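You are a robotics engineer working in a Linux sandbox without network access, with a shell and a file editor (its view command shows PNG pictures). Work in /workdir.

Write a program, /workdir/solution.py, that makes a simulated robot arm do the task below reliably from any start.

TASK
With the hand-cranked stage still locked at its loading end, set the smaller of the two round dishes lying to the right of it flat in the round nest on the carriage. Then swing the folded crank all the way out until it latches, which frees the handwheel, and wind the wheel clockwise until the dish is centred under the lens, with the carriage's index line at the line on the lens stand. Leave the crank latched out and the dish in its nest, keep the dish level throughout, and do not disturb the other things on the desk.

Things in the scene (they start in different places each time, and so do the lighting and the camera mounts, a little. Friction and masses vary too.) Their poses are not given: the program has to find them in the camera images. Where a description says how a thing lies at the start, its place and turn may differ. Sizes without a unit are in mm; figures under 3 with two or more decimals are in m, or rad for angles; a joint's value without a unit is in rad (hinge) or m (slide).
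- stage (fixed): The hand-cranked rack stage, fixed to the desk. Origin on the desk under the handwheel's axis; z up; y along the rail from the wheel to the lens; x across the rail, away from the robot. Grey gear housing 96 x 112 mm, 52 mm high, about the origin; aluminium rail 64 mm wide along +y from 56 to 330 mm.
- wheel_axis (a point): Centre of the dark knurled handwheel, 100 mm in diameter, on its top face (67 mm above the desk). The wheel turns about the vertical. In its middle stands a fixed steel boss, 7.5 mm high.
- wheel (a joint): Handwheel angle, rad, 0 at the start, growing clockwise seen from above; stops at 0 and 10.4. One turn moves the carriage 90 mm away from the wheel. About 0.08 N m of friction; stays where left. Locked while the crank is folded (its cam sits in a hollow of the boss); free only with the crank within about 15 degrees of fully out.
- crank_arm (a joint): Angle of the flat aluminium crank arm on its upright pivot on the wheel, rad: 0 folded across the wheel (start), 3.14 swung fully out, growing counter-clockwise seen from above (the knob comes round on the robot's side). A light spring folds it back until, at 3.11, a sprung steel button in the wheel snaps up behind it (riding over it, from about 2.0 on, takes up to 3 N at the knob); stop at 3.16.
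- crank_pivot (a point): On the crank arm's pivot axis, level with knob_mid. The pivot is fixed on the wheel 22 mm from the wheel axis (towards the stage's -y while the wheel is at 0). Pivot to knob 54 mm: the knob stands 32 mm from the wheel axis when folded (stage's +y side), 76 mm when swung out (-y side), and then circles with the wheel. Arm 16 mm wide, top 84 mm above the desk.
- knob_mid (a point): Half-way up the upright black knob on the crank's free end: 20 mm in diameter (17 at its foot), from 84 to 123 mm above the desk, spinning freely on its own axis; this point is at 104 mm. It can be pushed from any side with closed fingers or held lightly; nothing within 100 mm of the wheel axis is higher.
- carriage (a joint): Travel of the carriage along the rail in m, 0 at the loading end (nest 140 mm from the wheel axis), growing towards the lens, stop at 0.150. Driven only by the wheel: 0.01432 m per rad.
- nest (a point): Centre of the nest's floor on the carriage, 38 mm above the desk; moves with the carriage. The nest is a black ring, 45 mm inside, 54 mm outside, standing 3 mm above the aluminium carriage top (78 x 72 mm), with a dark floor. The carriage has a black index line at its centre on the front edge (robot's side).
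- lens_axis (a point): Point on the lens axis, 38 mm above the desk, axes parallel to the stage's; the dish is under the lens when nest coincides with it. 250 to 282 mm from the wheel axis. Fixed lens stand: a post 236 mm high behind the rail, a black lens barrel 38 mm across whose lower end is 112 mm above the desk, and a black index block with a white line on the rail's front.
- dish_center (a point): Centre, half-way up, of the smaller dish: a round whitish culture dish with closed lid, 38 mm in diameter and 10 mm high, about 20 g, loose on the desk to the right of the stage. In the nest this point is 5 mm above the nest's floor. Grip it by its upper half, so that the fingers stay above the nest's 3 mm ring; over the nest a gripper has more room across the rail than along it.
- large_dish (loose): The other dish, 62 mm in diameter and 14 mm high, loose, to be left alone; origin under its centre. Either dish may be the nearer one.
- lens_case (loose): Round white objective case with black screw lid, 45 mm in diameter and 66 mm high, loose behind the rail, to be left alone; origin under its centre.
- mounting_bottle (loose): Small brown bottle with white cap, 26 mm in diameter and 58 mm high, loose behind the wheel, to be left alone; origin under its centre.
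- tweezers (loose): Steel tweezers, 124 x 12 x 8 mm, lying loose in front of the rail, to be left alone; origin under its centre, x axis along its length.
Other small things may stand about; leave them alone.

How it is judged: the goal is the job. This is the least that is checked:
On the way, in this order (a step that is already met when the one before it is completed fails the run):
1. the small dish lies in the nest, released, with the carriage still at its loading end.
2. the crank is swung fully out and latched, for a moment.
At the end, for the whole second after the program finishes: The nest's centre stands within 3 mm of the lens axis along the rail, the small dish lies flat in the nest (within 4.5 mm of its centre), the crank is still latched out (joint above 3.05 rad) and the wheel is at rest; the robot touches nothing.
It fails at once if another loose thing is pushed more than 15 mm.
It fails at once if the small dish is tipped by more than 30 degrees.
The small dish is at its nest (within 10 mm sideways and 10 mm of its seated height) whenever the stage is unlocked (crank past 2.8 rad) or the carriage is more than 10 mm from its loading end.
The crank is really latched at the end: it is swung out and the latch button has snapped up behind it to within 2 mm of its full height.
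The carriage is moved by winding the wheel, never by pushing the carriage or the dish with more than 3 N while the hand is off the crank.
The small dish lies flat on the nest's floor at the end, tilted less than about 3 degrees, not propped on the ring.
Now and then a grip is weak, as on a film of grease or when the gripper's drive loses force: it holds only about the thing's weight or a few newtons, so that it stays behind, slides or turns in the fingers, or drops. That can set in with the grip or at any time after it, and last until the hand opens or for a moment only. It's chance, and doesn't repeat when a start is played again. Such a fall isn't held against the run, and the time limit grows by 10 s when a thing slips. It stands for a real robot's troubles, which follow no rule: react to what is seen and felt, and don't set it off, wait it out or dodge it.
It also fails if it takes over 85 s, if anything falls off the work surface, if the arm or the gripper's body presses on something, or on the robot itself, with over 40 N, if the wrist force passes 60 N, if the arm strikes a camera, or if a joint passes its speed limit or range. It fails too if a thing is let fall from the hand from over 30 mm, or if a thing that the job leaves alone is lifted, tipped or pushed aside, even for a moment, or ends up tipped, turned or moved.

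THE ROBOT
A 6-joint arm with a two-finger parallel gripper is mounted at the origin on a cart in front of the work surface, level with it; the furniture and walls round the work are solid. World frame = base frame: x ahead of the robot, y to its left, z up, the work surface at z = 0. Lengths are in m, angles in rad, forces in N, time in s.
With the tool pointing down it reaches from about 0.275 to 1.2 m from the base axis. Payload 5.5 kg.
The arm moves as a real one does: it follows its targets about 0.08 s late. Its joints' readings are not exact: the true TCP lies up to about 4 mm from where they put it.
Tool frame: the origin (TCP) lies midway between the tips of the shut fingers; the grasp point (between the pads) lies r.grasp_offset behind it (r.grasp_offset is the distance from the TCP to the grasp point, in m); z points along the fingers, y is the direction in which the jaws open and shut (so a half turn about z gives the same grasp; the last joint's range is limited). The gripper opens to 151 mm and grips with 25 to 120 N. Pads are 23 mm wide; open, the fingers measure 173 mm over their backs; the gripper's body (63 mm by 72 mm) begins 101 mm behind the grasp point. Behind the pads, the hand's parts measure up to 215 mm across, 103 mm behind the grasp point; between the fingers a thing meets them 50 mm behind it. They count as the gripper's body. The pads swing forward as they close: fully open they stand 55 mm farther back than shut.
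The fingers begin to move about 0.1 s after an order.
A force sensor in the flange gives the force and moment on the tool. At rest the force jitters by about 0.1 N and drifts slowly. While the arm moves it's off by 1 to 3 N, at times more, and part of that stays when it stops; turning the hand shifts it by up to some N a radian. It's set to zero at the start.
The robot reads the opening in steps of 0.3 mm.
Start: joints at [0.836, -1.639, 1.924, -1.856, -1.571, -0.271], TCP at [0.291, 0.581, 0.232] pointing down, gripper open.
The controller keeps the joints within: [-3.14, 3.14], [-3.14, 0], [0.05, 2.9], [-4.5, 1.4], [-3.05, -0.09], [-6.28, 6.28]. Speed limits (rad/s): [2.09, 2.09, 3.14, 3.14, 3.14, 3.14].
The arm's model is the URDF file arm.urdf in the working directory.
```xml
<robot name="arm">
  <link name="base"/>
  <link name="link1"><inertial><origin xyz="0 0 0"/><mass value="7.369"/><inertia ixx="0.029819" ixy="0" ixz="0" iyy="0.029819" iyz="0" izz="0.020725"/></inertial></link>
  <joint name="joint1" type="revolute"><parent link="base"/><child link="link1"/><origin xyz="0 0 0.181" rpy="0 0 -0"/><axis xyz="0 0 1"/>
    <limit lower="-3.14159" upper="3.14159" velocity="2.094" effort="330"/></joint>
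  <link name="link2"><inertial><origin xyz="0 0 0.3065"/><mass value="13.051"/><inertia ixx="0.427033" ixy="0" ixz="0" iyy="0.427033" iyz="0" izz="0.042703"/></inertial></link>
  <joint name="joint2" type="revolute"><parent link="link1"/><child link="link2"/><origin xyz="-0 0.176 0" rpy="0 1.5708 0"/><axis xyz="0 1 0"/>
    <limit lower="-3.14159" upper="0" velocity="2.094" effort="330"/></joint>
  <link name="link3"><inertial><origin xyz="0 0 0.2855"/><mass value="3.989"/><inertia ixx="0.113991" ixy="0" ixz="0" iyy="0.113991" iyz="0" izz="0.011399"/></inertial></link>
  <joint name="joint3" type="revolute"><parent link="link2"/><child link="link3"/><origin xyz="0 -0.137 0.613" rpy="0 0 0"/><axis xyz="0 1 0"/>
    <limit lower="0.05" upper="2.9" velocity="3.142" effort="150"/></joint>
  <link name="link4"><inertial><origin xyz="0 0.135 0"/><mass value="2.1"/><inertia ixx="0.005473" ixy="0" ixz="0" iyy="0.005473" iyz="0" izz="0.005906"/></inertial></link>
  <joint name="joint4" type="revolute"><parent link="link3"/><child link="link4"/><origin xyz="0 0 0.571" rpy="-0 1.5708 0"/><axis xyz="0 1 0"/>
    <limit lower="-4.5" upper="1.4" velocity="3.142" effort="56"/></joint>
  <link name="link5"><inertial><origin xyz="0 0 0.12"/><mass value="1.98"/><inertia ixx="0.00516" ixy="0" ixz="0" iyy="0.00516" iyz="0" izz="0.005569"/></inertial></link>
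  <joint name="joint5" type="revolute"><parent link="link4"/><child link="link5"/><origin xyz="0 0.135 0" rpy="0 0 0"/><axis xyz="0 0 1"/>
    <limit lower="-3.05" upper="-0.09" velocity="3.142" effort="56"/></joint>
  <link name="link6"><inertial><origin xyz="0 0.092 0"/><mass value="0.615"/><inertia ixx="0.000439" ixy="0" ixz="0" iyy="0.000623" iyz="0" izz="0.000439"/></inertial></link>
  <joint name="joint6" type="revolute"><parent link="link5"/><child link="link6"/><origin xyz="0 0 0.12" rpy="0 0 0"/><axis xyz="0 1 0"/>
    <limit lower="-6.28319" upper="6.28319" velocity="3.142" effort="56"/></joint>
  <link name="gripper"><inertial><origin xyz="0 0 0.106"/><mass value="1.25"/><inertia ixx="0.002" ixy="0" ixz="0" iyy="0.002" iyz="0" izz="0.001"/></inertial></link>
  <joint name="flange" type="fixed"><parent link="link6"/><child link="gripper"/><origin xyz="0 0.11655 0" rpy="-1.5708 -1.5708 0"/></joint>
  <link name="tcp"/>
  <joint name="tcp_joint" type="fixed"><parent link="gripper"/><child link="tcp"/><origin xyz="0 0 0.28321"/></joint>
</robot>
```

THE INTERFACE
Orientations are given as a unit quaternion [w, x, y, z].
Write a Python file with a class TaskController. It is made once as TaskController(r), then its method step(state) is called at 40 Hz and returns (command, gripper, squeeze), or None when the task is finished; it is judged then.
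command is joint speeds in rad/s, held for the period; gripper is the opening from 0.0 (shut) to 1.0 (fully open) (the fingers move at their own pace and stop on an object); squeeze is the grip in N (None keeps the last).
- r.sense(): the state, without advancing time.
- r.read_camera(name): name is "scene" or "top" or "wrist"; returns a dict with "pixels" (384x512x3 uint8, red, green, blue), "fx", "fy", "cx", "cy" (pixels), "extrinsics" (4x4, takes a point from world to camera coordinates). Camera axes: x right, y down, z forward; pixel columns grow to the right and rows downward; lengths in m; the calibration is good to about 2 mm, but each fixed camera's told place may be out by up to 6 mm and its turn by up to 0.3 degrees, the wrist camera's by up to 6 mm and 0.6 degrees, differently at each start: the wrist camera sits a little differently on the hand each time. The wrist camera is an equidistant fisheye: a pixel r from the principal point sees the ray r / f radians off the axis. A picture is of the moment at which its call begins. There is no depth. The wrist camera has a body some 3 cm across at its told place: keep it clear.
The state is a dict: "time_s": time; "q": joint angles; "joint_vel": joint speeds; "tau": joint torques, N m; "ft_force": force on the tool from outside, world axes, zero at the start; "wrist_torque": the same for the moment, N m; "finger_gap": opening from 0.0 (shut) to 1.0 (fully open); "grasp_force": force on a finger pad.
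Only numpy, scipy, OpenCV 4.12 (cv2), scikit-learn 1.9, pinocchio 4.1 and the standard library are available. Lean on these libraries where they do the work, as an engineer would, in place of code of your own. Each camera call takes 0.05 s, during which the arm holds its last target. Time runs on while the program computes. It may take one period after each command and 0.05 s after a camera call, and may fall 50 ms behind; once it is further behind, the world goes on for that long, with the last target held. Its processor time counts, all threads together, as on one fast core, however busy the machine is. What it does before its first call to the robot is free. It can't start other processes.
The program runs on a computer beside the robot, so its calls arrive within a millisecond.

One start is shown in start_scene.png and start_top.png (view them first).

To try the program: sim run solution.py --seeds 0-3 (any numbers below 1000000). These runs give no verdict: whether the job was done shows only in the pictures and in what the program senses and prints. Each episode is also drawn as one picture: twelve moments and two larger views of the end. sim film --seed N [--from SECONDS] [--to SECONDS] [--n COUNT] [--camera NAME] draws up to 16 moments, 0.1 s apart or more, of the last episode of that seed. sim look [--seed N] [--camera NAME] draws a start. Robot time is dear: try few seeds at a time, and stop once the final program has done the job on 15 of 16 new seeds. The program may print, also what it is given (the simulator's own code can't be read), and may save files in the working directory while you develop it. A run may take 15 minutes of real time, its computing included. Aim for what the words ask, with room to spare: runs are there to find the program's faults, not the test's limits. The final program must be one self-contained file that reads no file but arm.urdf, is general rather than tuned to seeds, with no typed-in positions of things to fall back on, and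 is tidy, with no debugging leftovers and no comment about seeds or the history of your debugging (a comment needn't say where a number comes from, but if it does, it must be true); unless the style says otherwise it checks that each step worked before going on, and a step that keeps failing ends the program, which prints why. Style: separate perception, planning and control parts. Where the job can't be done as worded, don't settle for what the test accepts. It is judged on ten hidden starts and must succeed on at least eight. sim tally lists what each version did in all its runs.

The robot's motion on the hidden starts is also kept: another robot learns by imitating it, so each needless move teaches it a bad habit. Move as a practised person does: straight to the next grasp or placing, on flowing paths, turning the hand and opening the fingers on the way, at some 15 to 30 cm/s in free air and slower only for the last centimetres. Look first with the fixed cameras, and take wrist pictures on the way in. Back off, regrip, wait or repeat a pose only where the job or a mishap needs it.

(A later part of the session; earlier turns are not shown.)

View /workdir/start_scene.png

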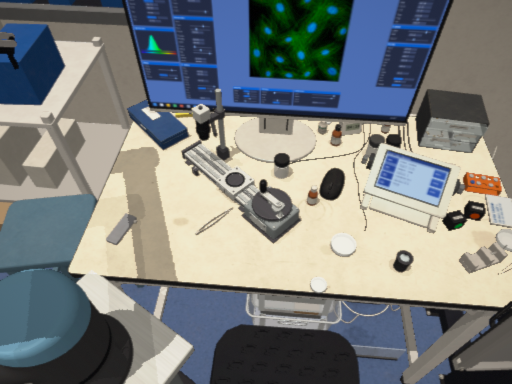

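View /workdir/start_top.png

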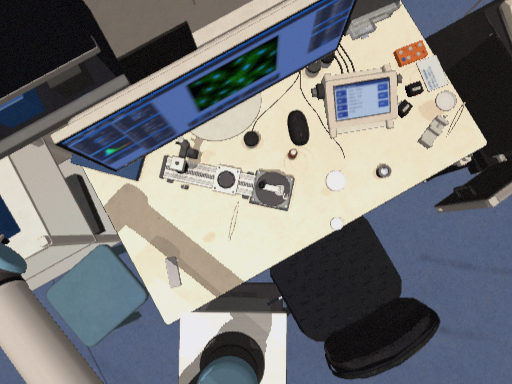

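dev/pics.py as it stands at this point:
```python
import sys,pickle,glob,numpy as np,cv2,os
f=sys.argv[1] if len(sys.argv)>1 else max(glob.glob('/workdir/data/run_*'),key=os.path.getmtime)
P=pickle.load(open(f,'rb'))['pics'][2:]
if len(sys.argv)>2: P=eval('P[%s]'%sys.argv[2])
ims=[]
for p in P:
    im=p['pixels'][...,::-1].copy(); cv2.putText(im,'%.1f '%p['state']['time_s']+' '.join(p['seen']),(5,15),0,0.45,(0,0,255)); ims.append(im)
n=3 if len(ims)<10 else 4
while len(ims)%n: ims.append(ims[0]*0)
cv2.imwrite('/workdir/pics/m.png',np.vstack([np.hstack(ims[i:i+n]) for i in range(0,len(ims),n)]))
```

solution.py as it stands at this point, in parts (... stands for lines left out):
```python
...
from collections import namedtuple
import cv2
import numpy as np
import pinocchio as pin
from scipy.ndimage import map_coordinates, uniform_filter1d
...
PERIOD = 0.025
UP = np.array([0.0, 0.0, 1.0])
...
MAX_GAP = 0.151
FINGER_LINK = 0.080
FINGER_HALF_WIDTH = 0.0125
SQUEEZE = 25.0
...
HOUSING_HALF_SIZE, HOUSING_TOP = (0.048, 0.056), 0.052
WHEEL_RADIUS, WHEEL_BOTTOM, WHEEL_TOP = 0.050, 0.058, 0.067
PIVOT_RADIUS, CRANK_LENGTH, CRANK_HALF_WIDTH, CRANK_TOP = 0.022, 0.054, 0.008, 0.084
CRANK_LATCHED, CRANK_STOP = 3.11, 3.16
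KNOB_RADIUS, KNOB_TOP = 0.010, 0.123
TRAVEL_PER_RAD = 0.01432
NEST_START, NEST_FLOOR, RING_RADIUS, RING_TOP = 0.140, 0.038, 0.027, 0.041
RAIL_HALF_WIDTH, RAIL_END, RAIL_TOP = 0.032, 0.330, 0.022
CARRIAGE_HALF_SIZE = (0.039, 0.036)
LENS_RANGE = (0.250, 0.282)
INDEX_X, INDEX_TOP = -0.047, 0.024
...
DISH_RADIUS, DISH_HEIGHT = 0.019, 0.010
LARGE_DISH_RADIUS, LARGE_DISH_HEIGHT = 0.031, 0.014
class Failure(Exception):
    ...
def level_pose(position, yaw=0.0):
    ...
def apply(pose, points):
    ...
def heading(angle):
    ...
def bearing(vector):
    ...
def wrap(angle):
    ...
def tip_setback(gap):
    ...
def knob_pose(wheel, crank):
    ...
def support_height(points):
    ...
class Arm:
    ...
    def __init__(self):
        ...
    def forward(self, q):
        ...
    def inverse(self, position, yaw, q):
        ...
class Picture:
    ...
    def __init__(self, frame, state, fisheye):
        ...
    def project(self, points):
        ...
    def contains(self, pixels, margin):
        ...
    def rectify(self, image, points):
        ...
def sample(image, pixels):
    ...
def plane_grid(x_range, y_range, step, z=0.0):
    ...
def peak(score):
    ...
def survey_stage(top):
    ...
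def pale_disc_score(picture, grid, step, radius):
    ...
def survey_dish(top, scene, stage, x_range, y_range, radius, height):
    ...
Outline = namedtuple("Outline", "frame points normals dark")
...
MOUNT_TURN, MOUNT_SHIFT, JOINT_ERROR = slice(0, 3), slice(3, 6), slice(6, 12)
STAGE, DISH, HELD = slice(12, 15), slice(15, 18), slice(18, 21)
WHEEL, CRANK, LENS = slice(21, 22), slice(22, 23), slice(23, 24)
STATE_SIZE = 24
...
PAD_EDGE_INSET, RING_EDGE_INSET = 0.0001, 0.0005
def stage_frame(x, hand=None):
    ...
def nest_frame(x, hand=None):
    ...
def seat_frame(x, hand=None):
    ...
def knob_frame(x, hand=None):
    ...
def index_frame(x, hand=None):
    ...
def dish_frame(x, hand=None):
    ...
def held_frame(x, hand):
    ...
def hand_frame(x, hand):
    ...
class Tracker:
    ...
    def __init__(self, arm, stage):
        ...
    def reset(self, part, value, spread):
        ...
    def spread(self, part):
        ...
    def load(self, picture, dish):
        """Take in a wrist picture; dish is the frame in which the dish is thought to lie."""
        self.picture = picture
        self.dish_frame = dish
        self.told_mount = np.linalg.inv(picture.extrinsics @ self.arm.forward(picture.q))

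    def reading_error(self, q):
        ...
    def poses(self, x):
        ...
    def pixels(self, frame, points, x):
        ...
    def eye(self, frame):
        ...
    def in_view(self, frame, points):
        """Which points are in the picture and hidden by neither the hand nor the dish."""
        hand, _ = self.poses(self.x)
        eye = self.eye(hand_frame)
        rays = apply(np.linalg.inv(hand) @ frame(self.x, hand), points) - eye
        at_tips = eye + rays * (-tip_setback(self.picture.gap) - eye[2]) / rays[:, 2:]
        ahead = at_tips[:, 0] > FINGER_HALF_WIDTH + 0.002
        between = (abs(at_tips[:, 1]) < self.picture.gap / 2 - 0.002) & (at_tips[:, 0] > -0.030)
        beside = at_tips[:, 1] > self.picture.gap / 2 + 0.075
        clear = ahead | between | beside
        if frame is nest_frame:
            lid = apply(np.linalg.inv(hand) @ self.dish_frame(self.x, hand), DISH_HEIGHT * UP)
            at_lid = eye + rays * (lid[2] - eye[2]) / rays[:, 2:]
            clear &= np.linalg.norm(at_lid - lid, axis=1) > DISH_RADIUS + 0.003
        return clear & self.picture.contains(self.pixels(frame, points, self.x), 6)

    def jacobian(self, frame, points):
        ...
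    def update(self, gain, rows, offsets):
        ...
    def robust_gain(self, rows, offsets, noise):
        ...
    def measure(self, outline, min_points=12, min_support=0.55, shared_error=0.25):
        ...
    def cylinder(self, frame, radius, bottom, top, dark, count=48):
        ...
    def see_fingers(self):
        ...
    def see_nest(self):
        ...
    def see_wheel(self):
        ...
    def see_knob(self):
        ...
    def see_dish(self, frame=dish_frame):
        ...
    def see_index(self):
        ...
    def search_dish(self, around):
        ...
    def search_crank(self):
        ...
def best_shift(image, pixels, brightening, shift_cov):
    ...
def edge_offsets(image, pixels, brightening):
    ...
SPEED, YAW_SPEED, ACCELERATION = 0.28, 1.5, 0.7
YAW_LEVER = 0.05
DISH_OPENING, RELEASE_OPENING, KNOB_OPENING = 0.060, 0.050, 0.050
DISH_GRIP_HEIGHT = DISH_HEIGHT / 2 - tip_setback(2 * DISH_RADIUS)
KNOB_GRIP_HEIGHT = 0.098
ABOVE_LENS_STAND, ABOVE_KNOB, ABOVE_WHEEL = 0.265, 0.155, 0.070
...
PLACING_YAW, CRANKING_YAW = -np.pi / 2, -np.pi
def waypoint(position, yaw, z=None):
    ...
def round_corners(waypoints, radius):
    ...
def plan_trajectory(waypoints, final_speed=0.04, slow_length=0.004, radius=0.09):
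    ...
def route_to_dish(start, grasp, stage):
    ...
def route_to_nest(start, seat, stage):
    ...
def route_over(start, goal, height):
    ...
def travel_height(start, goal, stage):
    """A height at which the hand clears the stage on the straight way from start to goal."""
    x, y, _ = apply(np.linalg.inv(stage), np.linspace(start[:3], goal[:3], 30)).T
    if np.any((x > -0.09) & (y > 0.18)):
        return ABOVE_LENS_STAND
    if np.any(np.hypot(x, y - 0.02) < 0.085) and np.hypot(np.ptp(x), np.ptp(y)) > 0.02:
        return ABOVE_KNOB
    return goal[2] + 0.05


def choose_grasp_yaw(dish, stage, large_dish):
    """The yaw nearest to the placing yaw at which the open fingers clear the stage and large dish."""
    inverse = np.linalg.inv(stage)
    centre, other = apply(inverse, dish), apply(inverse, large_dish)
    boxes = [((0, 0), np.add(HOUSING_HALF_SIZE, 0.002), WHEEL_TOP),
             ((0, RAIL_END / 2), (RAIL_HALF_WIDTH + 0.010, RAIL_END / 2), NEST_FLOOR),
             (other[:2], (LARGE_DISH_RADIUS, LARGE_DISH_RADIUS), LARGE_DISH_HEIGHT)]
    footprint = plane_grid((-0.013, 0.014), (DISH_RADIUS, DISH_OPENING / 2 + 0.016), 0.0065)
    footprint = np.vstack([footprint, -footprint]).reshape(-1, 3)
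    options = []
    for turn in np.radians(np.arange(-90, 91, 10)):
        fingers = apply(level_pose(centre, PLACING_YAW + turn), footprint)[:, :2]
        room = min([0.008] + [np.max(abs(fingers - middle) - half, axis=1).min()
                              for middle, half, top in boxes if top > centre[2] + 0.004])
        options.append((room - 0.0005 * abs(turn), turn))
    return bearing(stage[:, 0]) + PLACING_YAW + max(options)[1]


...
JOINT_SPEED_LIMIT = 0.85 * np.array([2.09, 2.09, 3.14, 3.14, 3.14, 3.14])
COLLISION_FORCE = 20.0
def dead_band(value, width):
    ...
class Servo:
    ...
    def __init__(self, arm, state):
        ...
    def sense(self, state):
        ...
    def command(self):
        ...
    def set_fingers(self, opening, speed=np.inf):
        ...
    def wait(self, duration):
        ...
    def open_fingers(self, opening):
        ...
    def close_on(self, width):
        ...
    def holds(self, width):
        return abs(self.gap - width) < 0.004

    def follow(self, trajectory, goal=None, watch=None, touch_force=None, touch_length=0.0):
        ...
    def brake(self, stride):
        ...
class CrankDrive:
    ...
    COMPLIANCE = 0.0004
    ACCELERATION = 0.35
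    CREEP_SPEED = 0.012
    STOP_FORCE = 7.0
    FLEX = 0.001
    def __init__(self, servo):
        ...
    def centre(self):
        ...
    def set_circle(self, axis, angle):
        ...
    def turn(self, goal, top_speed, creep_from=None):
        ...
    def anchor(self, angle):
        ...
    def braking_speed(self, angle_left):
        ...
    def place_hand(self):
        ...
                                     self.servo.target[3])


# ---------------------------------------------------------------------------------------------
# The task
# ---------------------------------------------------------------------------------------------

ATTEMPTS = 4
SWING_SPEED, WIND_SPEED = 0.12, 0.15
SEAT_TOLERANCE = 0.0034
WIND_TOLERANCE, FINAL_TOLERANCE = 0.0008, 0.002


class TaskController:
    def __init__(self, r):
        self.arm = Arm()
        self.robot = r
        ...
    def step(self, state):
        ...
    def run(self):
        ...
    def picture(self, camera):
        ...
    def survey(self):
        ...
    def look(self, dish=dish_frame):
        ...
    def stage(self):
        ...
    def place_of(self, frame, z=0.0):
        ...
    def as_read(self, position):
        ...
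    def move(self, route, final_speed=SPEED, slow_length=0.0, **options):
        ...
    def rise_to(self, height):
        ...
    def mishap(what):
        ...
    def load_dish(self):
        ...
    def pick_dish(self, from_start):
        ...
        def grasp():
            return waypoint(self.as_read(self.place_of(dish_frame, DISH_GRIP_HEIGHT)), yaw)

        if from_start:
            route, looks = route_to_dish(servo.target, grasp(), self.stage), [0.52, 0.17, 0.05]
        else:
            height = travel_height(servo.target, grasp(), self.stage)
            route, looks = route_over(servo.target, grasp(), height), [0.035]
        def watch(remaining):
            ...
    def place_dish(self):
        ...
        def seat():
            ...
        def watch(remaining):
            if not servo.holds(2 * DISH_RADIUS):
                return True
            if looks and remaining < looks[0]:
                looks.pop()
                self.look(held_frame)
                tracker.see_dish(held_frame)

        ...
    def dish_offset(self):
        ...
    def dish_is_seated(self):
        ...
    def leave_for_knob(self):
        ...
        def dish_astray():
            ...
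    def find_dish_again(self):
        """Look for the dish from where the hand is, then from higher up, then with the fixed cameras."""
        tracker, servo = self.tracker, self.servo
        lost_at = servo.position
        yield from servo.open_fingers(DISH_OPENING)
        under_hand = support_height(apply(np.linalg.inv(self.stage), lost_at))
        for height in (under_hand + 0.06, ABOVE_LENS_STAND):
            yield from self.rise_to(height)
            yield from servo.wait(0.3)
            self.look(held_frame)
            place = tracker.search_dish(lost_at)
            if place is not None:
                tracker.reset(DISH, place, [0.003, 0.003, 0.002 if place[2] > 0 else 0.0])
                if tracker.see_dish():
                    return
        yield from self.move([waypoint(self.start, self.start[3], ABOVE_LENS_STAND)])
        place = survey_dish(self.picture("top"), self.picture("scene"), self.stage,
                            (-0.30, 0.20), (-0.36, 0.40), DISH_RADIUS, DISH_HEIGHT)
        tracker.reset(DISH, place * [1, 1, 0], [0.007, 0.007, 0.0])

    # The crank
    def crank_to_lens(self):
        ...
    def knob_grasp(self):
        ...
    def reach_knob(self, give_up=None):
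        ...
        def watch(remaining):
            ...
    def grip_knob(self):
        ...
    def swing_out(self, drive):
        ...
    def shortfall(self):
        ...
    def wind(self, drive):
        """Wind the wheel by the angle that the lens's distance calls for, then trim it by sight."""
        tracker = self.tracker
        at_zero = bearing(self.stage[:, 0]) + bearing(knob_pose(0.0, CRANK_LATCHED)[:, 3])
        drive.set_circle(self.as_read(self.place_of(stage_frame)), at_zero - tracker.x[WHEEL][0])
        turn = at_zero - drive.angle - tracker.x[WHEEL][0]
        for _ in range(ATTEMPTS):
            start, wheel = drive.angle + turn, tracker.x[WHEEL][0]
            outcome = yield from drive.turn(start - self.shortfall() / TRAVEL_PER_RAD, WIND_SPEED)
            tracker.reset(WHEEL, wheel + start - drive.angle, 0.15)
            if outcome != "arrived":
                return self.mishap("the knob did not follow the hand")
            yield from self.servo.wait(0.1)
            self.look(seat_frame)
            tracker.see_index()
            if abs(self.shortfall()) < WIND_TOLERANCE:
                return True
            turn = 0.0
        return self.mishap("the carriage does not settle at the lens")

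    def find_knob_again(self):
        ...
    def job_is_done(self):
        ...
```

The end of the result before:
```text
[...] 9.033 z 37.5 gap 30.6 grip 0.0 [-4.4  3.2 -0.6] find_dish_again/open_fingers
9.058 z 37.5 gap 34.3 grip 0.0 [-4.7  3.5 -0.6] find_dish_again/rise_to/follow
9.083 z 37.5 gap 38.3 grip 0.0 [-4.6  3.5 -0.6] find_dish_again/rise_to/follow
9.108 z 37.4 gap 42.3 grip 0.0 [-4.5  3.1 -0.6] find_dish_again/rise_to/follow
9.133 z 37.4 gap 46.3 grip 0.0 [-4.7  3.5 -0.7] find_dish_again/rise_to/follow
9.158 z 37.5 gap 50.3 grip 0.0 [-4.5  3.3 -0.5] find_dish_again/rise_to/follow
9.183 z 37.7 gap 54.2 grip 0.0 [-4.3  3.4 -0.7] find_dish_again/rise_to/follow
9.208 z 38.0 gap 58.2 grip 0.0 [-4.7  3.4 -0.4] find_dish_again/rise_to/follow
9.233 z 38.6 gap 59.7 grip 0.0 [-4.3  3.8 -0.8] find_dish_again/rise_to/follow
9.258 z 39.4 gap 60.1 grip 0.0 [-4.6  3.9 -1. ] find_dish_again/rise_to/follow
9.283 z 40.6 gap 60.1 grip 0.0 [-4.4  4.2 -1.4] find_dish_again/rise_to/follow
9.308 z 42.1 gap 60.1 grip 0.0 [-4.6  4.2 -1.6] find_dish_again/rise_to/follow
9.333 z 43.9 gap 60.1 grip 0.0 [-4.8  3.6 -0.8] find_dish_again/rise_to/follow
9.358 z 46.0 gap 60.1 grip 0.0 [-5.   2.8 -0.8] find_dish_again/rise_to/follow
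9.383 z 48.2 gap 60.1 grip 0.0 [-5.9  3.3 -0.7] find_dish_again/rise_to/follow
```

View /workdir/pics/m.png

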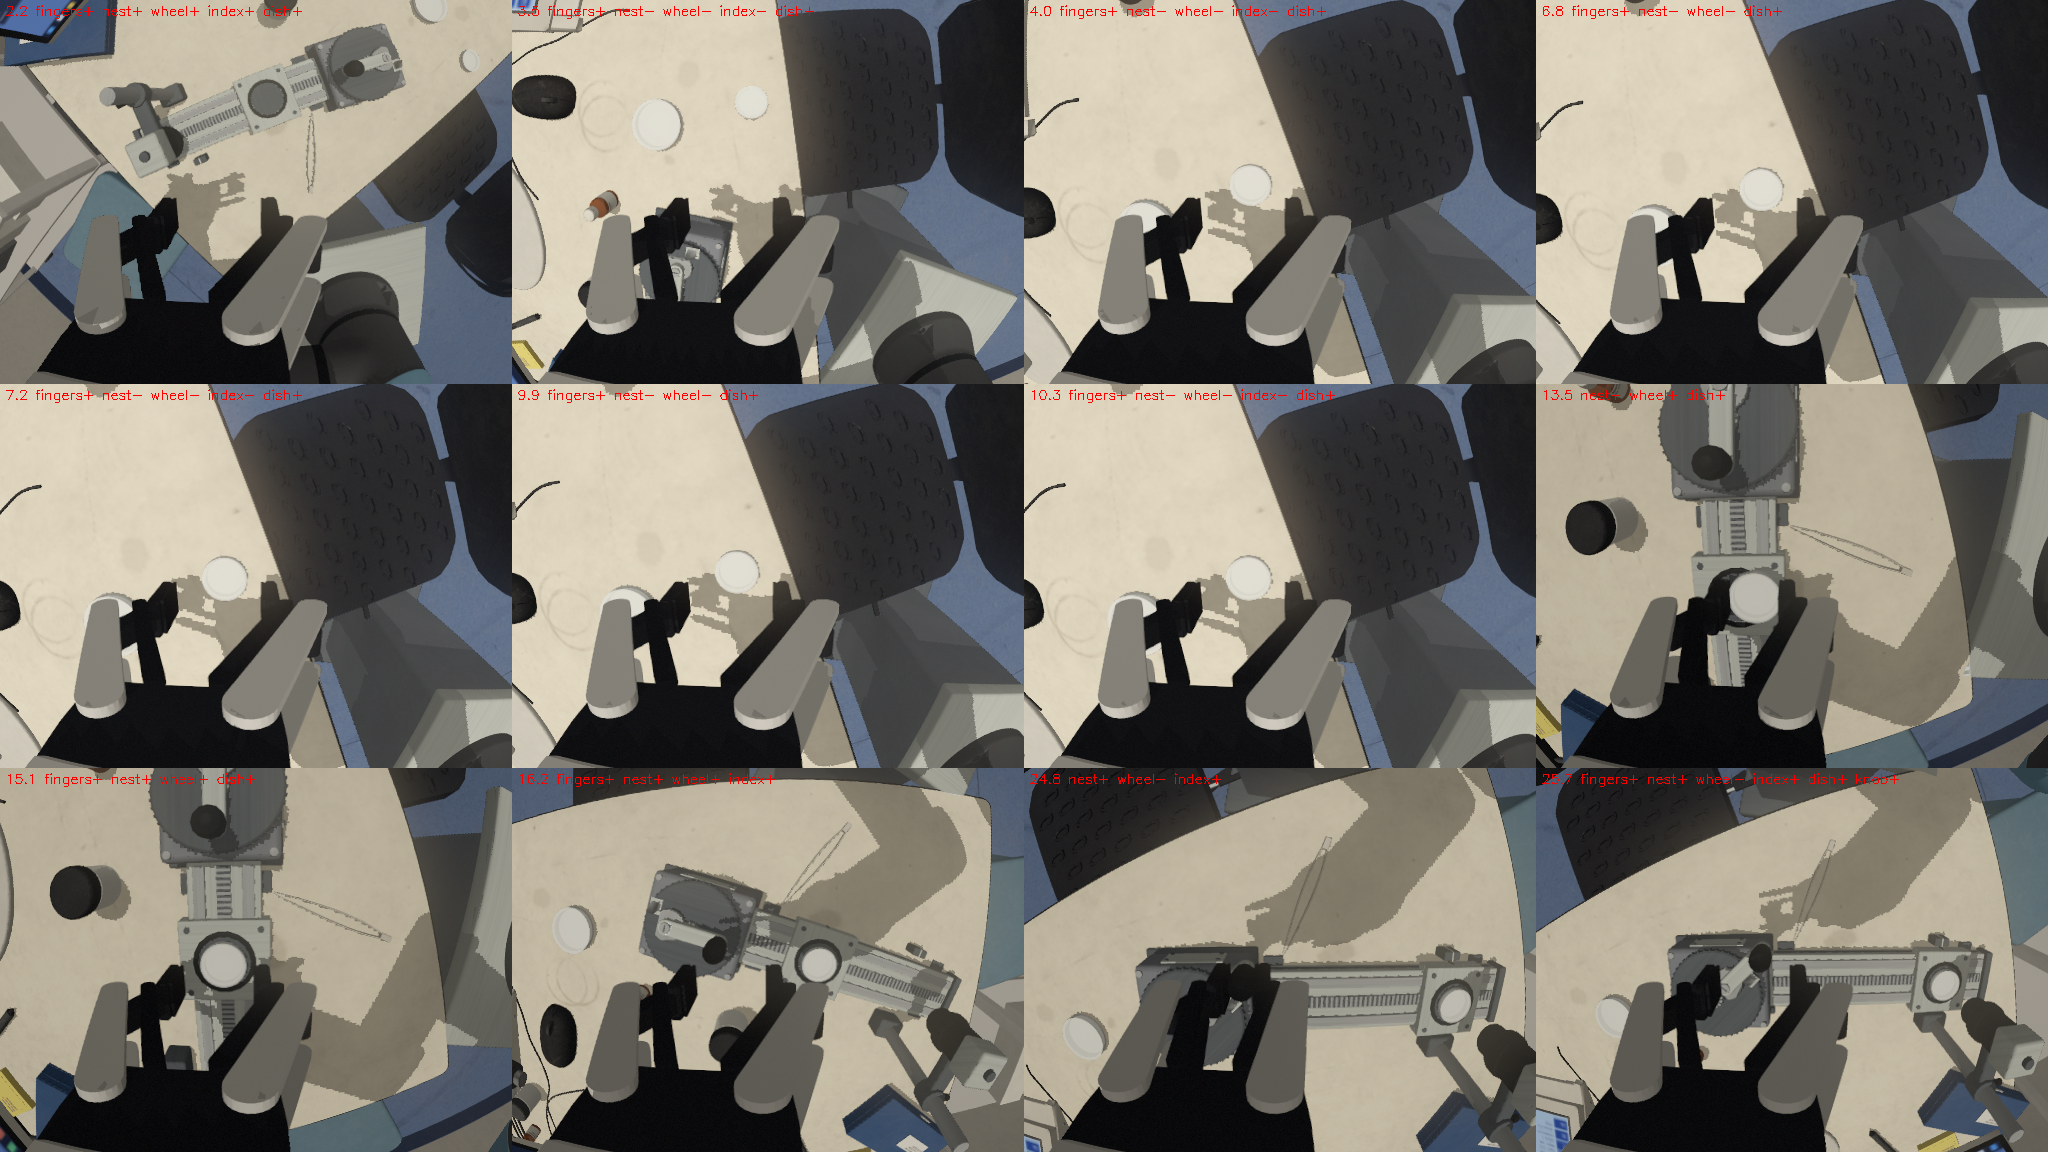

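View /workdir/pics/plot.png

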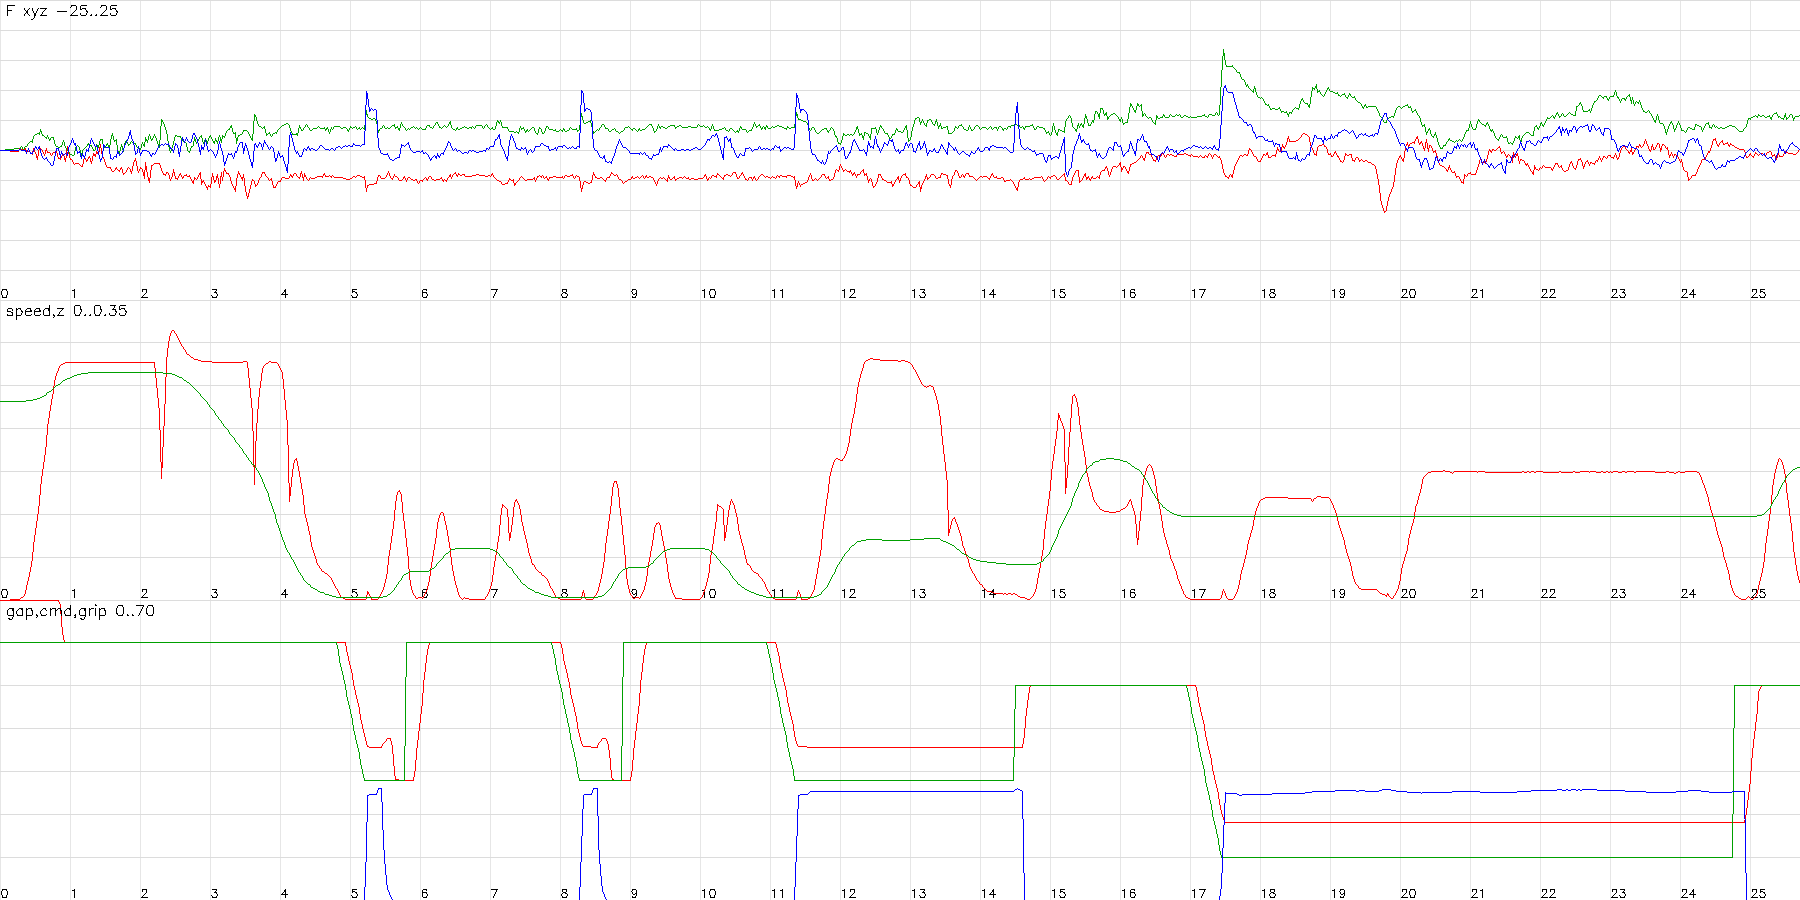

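```bash
cd /workdir; cat > dev/align.py <<'E'
import sys,pickle,glob,os
os.chdir('/workdir'); exec(open('solution.py').read())
arm=Arm(); ims=[]
for f in sorted(glob.glob('data/run_*'),key=os.path.getmtime)[-int(sys.argv[1]):]:
    p=pickle.load(open(f,'rb'))['pics'][-1]
    if 'x' not in p: continue
    T=Tracker(arm,np.zeros(3)); T.x=p['x']; T.load(Picture(p,p['state'],True),None)
    L=T.x[LENS][0]; G=plane_grid((-0.06,0.04),(L-0.045,L+0.045),0.00025)
    eye=T.eye(stage_frame)
    # relief: block top, carriage front face (unfolded), carriage top
    x=G[...,0].copy(); G[...,2]=np.where(x<-0.0415,INDEX_TOP,RING_TOP)
    a=sample(T.picture.rgb,T.pixels(stage_frame,G,T.x))
    F=plane_grid((0.018,0.040),(L-0.045,L+0.045),0.00025); F[...,2]=F[...,0]; F[...,0]=-0.039
    b=sample(T.picture.rgb,T.pixels(stage_frame,F,T.x))
    im=np.ascontiguousarray(np.vstack([a[:74],b,a[84:]]).astype(np.uint8)[...,::-1])
    for d in (-12,12): cv2.line(im,(180+d,0),(180+d,im.shape[0]),(0,0,255))
    cv2.putText(im,f[9:18],(3,im.shape[0]-5),0,0.5,(0,0,255)); ims.append(cv2.resize(im,(360,470)))
while len(ims)%4: ims.append(ims[0]*0)
im=np.vstack([np.hstack(ims[i:i+4]) for i in range(0,len(ims),4)])
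cv2.imwrite('pics/m.png',im)
E
python3 dev/align.py 6; python3 - <<'E'
import pickle,numpy as np
np.set_printoptions(precision=2,suppress=True,linewidth=200)
for p in pickle.load(open('/workdir/data/run_220772682.pkl','rb'))['pics'][2:]: x=p['x'];print(round(p['state']['time_s'],1),x[12:15]*1e3,x[21]*14.32+140,x[22],x[23]*1e3)
E
```

View /workdir/pics/m.png

```text
2.5 [ 512.   -142.62 -173.38] 140.0 0.0 273.29265704328765
3.8 [ 512.22 -142.29 -173.59] 140.0 0.0 273.4160239464613
4.3 [ 511.94 -140.33 -174.13] 140.0 0.0 273.5244361875776
7.7 [ 513.43 -138.3  -175.15] 140.0 0.0 273.6239442118103
9.5 [ 513.49 -138.4  -175.97] 140.0 0.0 273.5959478227845
10.5 [ 513.28 -137.63 -173.3 ] 140.0 0.0 272.8892958031912
19.4 [ 513.94 -137.45 -169.67] 272.5919080938222 3.11 273.4110071925959
19.8 [ 514.05 -137.41 -169.29] 273.5222378859239 3.11 273.57149382678534
20.7 [ 514.26 -137.43 -168.67] 273.3848204017638 3.081581886769349 273.6063493130314
```

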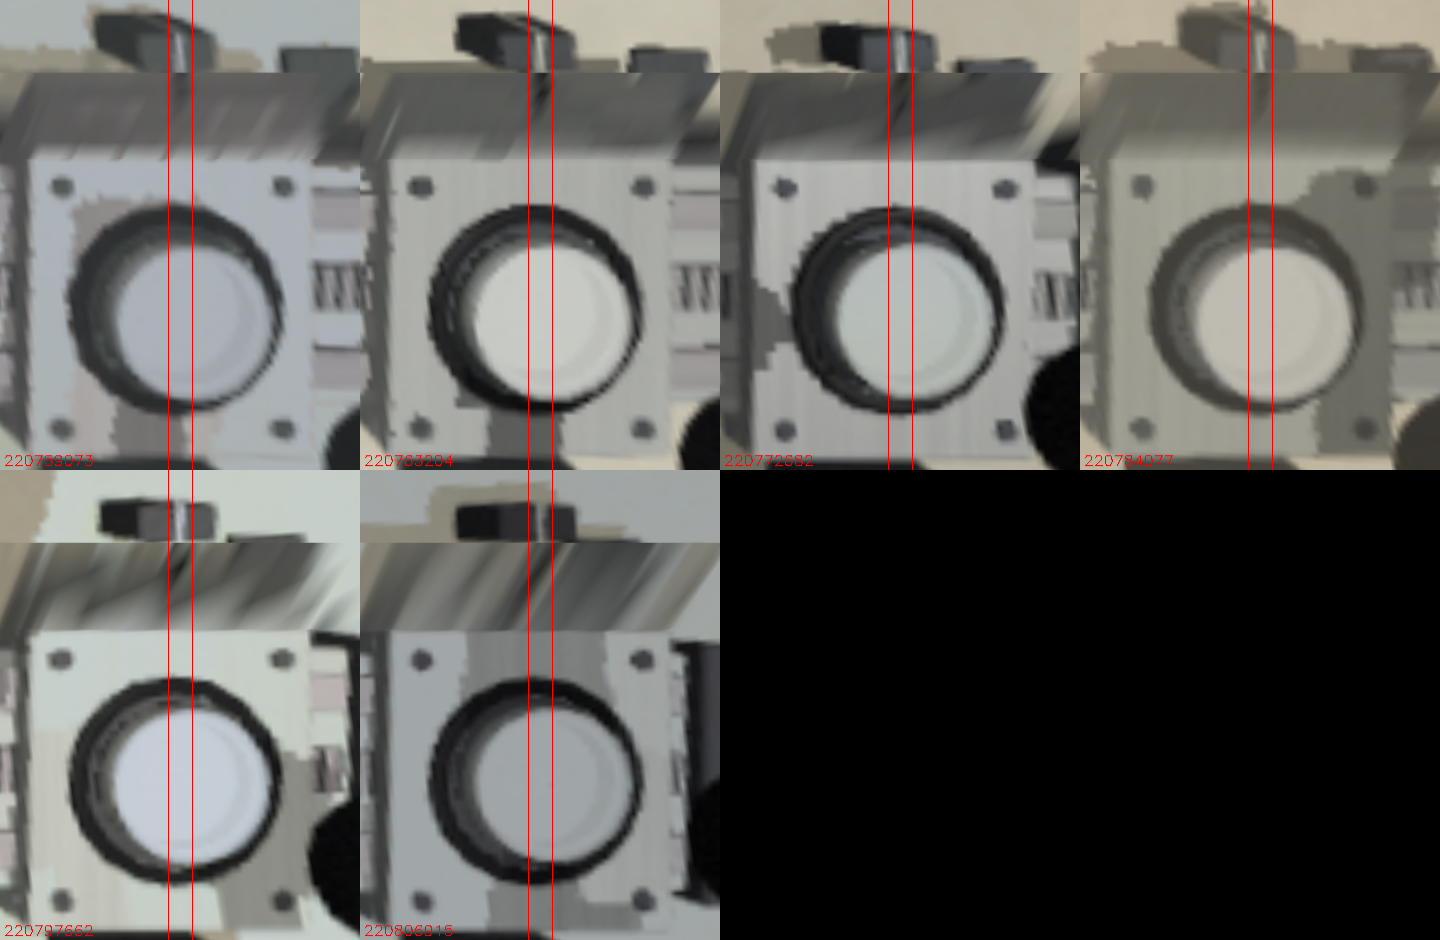

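```bash
cd /workdir; python3 - <<'E'
s=open('solution.py').read()
def rep(a,b):
    global s
    assert s.count(a)==1,a
    s=s.replace(a,b)
a=s.index("        at_zero = bearing"); b=s.index('        return self.mishap("the carriage does not settle')
s=s[:a]+'''        # `zero` is the hand's bearing about the wheel's axis when the wheel is at 0.
        zero = bearing(self.stage[:, 0]) + bearing(knob_pose(0.0, CRANK_LATCHED)[:, 3])
        drive.set_circle(self.as_read(self.place_of(stage_frame)), zero - tracker.x[WHEEL][0])
        for _ in range(ATTEMPTS):
            wanted = tracker.x[WHEEL][0] + self.shortfall() / TRAVEL_PER_RAD
            outcome = yield from drive.turn(zero - wanted, WIND_SPEED)
            tracker.reset(WHEEL, zero - drive.angle, 0.15)
            if outcome != "arrived":
                return self.mishap("the knob did not follow the hand")
            yield from self.servo.wait(0.1)
            self.look(seat_frame)
            tracker.see_index()
            if abs(self.shortfall()) < WIND_TOLERANCE:
                return True
            zero = drive.angle + tracker.x[WHEEL][0]
'''+s[b:]
rep("0.0008, 0.002","0.0012, 0.002")
rep("ATTEMPTS = 4","ATTEMPTS = 6")
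rep("        return abs(self.gap - width) < 0.004\n",'        """Whether the opening fits a thing of this width, allowing for the pads\' give."""\n        return width - 0.0055 < self.gap < width + 0.003\n')
rep("if frame is nest_frame:","if frame is nest_frame and self.dish_frame:")
rep("dish is the frame in which the dish is thought to lie.","dish is the frame in which the dish lies, if known.")
rep("""            self.look(held_frame)
            place =""","""            self.look(dish=None)
            place =""")
rep("(under_hand + 0.06, ABOVE_LENS_STAND)","(under_hand + 0.03, ABOVE_LENS_STAND)")
rep("yield from servo.wait(0.3)","yield from servo.wait(0.15)")
rep("""        tracker.reset(DISH, place * [1, 1, 0], [0.007, 0.007, 0.0])

    # The crank""","""        tracker.reset(DISH, [*place[:2], self.support_under(place)], [0.007, 0.007, 0.0])

    def support_under(self, point):
        return float(support_height(apply(np.linalg.inv(self.stage), point)))

    # The crank""")
rep("        under_hand = support_height(apply(np.linalg.inv(self.stage), lost_at))\n","")
rep("(under_hand + 0.03,","(self.support_under(lost_at) + 0.03,")
a=s.index("    if np.any((x > -0.09)"); b=s.index("def choose_grasp_yaw")
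s=s[:a]+'''    if np.hypot(np.ptp(x), np.ptp(y)) < 0.015:
        return goal[2] + 0.025
    if np.any((x > -0.09) & (y > 0.19)):
        return ABOVE_LENS_STAND
    if np.any(np.hypot(x, y - 0.02) < 0.085):
        return ABOVE_KNOB
    return max(ABOVE_WHEEL, goal[2] + 0.03)


'''+s[b:]
rep("route_over(servo.target, grasp(), height), [0.035]","route_over(servo.target, grasp(), height), [0.025]")
open('solution.py','w').write(s)
E
cat > dev/mkfault.py <<'E'
import sys
name,drop,crank,wheel=sys.argv[1],*map(float,sys.argv[2:5])
open('/workdir/dev/%s.py'%name,'w').write(open('/workdir/dev/wrap.py').read()+'''
_W=TaskController
class TaskController(_W):
    faults={'dish':%r,'swing':%r,'wind':%r}; until=-1; t0={}
    def step(s,st):
        out=super().step(st)
        if out is None: return None
        ph=s.log[-1]['phase']; t=st['time_s']
        loc=apply(np.linalg.inv(s.stage),s.servo.position)
        s.t0.setdefault(ph,t)
        hit=None
        if ph=='place_dish/follow' and loc[1]>s.faults.get('dish',9): hit='dish'
        if ph=='swing_out/turn' and t-s.t0[ph]>s.faults.get('swing',99): hit='swing'
        if ph=='wind/turn' and t-s.t0[ph]>s.faults.get('wind',99): hit='wind'
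        if hit: del s.faults[hit]; s.until=t+0.15; s.g=st['finger_gap']+0.06; print('inject',hit,round(t,2),(loc*1e3).round())
        if t<s.until: return out[0],s.g,out[2]
        return out
'''%(drop,crank,wheel))
E
python3 dev/mkfault.py fa -0.09 0.7 1.2; python3 dev/mkfault.py fb 0.0 1.3 2.7; python3 dev/mkfault.py fc 0.095 1.55 3.6
sim run dev/fa.py --seeds 7; sim run dev/fb.py --seeds 8; sim run dev/fc.py --seeds 9
```

```text
seed 7: ran (31.97 s)
  peaks (forces smoothed over 0.04 s; joint_speed as a share of its limit): {'wrist_N': 12.09, 'joint_speed': 0.64}
  printed:
    inject dish 6.47 [-56. -86.  70.]
    Mishap: the dish slipped out of the fingers.
    inject swing 15.68 [-48.   6.  98.]
    Mishap: the crank was not felt to reach its stop.
    inject wind 22.82 [-74.  22.  97.]
    Mishap: the knob did not follow the hand.
    Done: the dish is under the lens and the crank is latched.
    data/run_220971619.pkl 2.2 f+n+w+i+d- | 3.5 f+n-w-i-d+ | 4.0 f+n-w-i-d+ | 7.2 f+n-w-d+ | 8.1 f+n-w+i-d+ | 10.8 n+w+d+ | 12.5 f+n+w+d+ | 13.6 f+n+w+i+ | 17.7 f-n+w+k+ | 18.2 f+n+w+i+ | 24.0 f+n-w-k+ | 24.5 f+n-w-i+ | 29.7 n+w-i+ | 30.6 f+n+w-i+d+k+
    lens 262.1 short 0.35 dish-nest [-0.6 -0.5  0. ] held [ 0.4 -0.   2.9]
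seed 7 drawn, picture: /workdir/pics/film_24_7.png
1 run
seed 8: ran (10.98 s, 0.06 s of it while the program computed)
  peaks (forces smoothed over 0.04 s; joint_speed as a share of its limit): {'wrist_N': 44.89, 'joint_speed': 0.5}
  printed:
    inject dish 6.71 [-89.   2.  70.]
    Mishap: the dish slipped out of the fingers.
    Giving up: the hand ran into something.
    data/run_221007234.pkl 2.1 f+n+w+i+d+ | 3.4 f+n-w-i-d+ | 3.9 f+n-w-i-d+ | 7.4 f+n-w+d+ | 8.4 f+n+w+i-d+
    lens 262.7 short 122.68 dish-nest [-79.9 -82.6 -38. ] held [-3.8  0.   5.5]
seed 8 drawn, picture: /workdir/pics/film_25_8.png
1 run
seed 9: ran (32.57 s, 0.12 s of it while the program computed)
  peaks (forces smoothed over 0.04 s; joint_speed as a share of its limit): {'wrist_N': 11.66, 'joint_speed': 0.41}
  printed:
    inject dish 7.18 [-57.  95.  72.]
    Mishap: the dish slipped out of the fingers.
    inject swing 16.0 [-15. -75.  98.]
    Mishap: the crank was not felt to reach its stop.
    inject wind 25.62 [-19. -74.  98.]
    Mishap: the knob did not follow the hand.
    Done: the dish is under the lens and the crank is latched.
    data/run_221093095.pkl 2.2 f+n+w+i-d- | 3.6 f+n-w-i-d+ | 4.1 f+n-w-i-d+ | 7.9 f+n+w+d+ | 8.2 f+n+w+i-d+ | 10.0 n+w+d+ | 12.0 f+n+w+d+ | 13.0 f+n+w+i+ | 18.1 f-n+w+k+ | 18.6 f+n+w+i+ | 26.8 f+n+w-k+ | 27.3 f+n+w-i+ | 30.3 n+w-i+ | 31.2 f+n+w-i+d+k+
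    lens 267.0 short 0.15 dish-nest [-0.5 -0.7  0. ] held [ 0.1 -0.   2.9]
seed 9 drawn, picture: /workdir/pics/film_26_9.png
1 run
```

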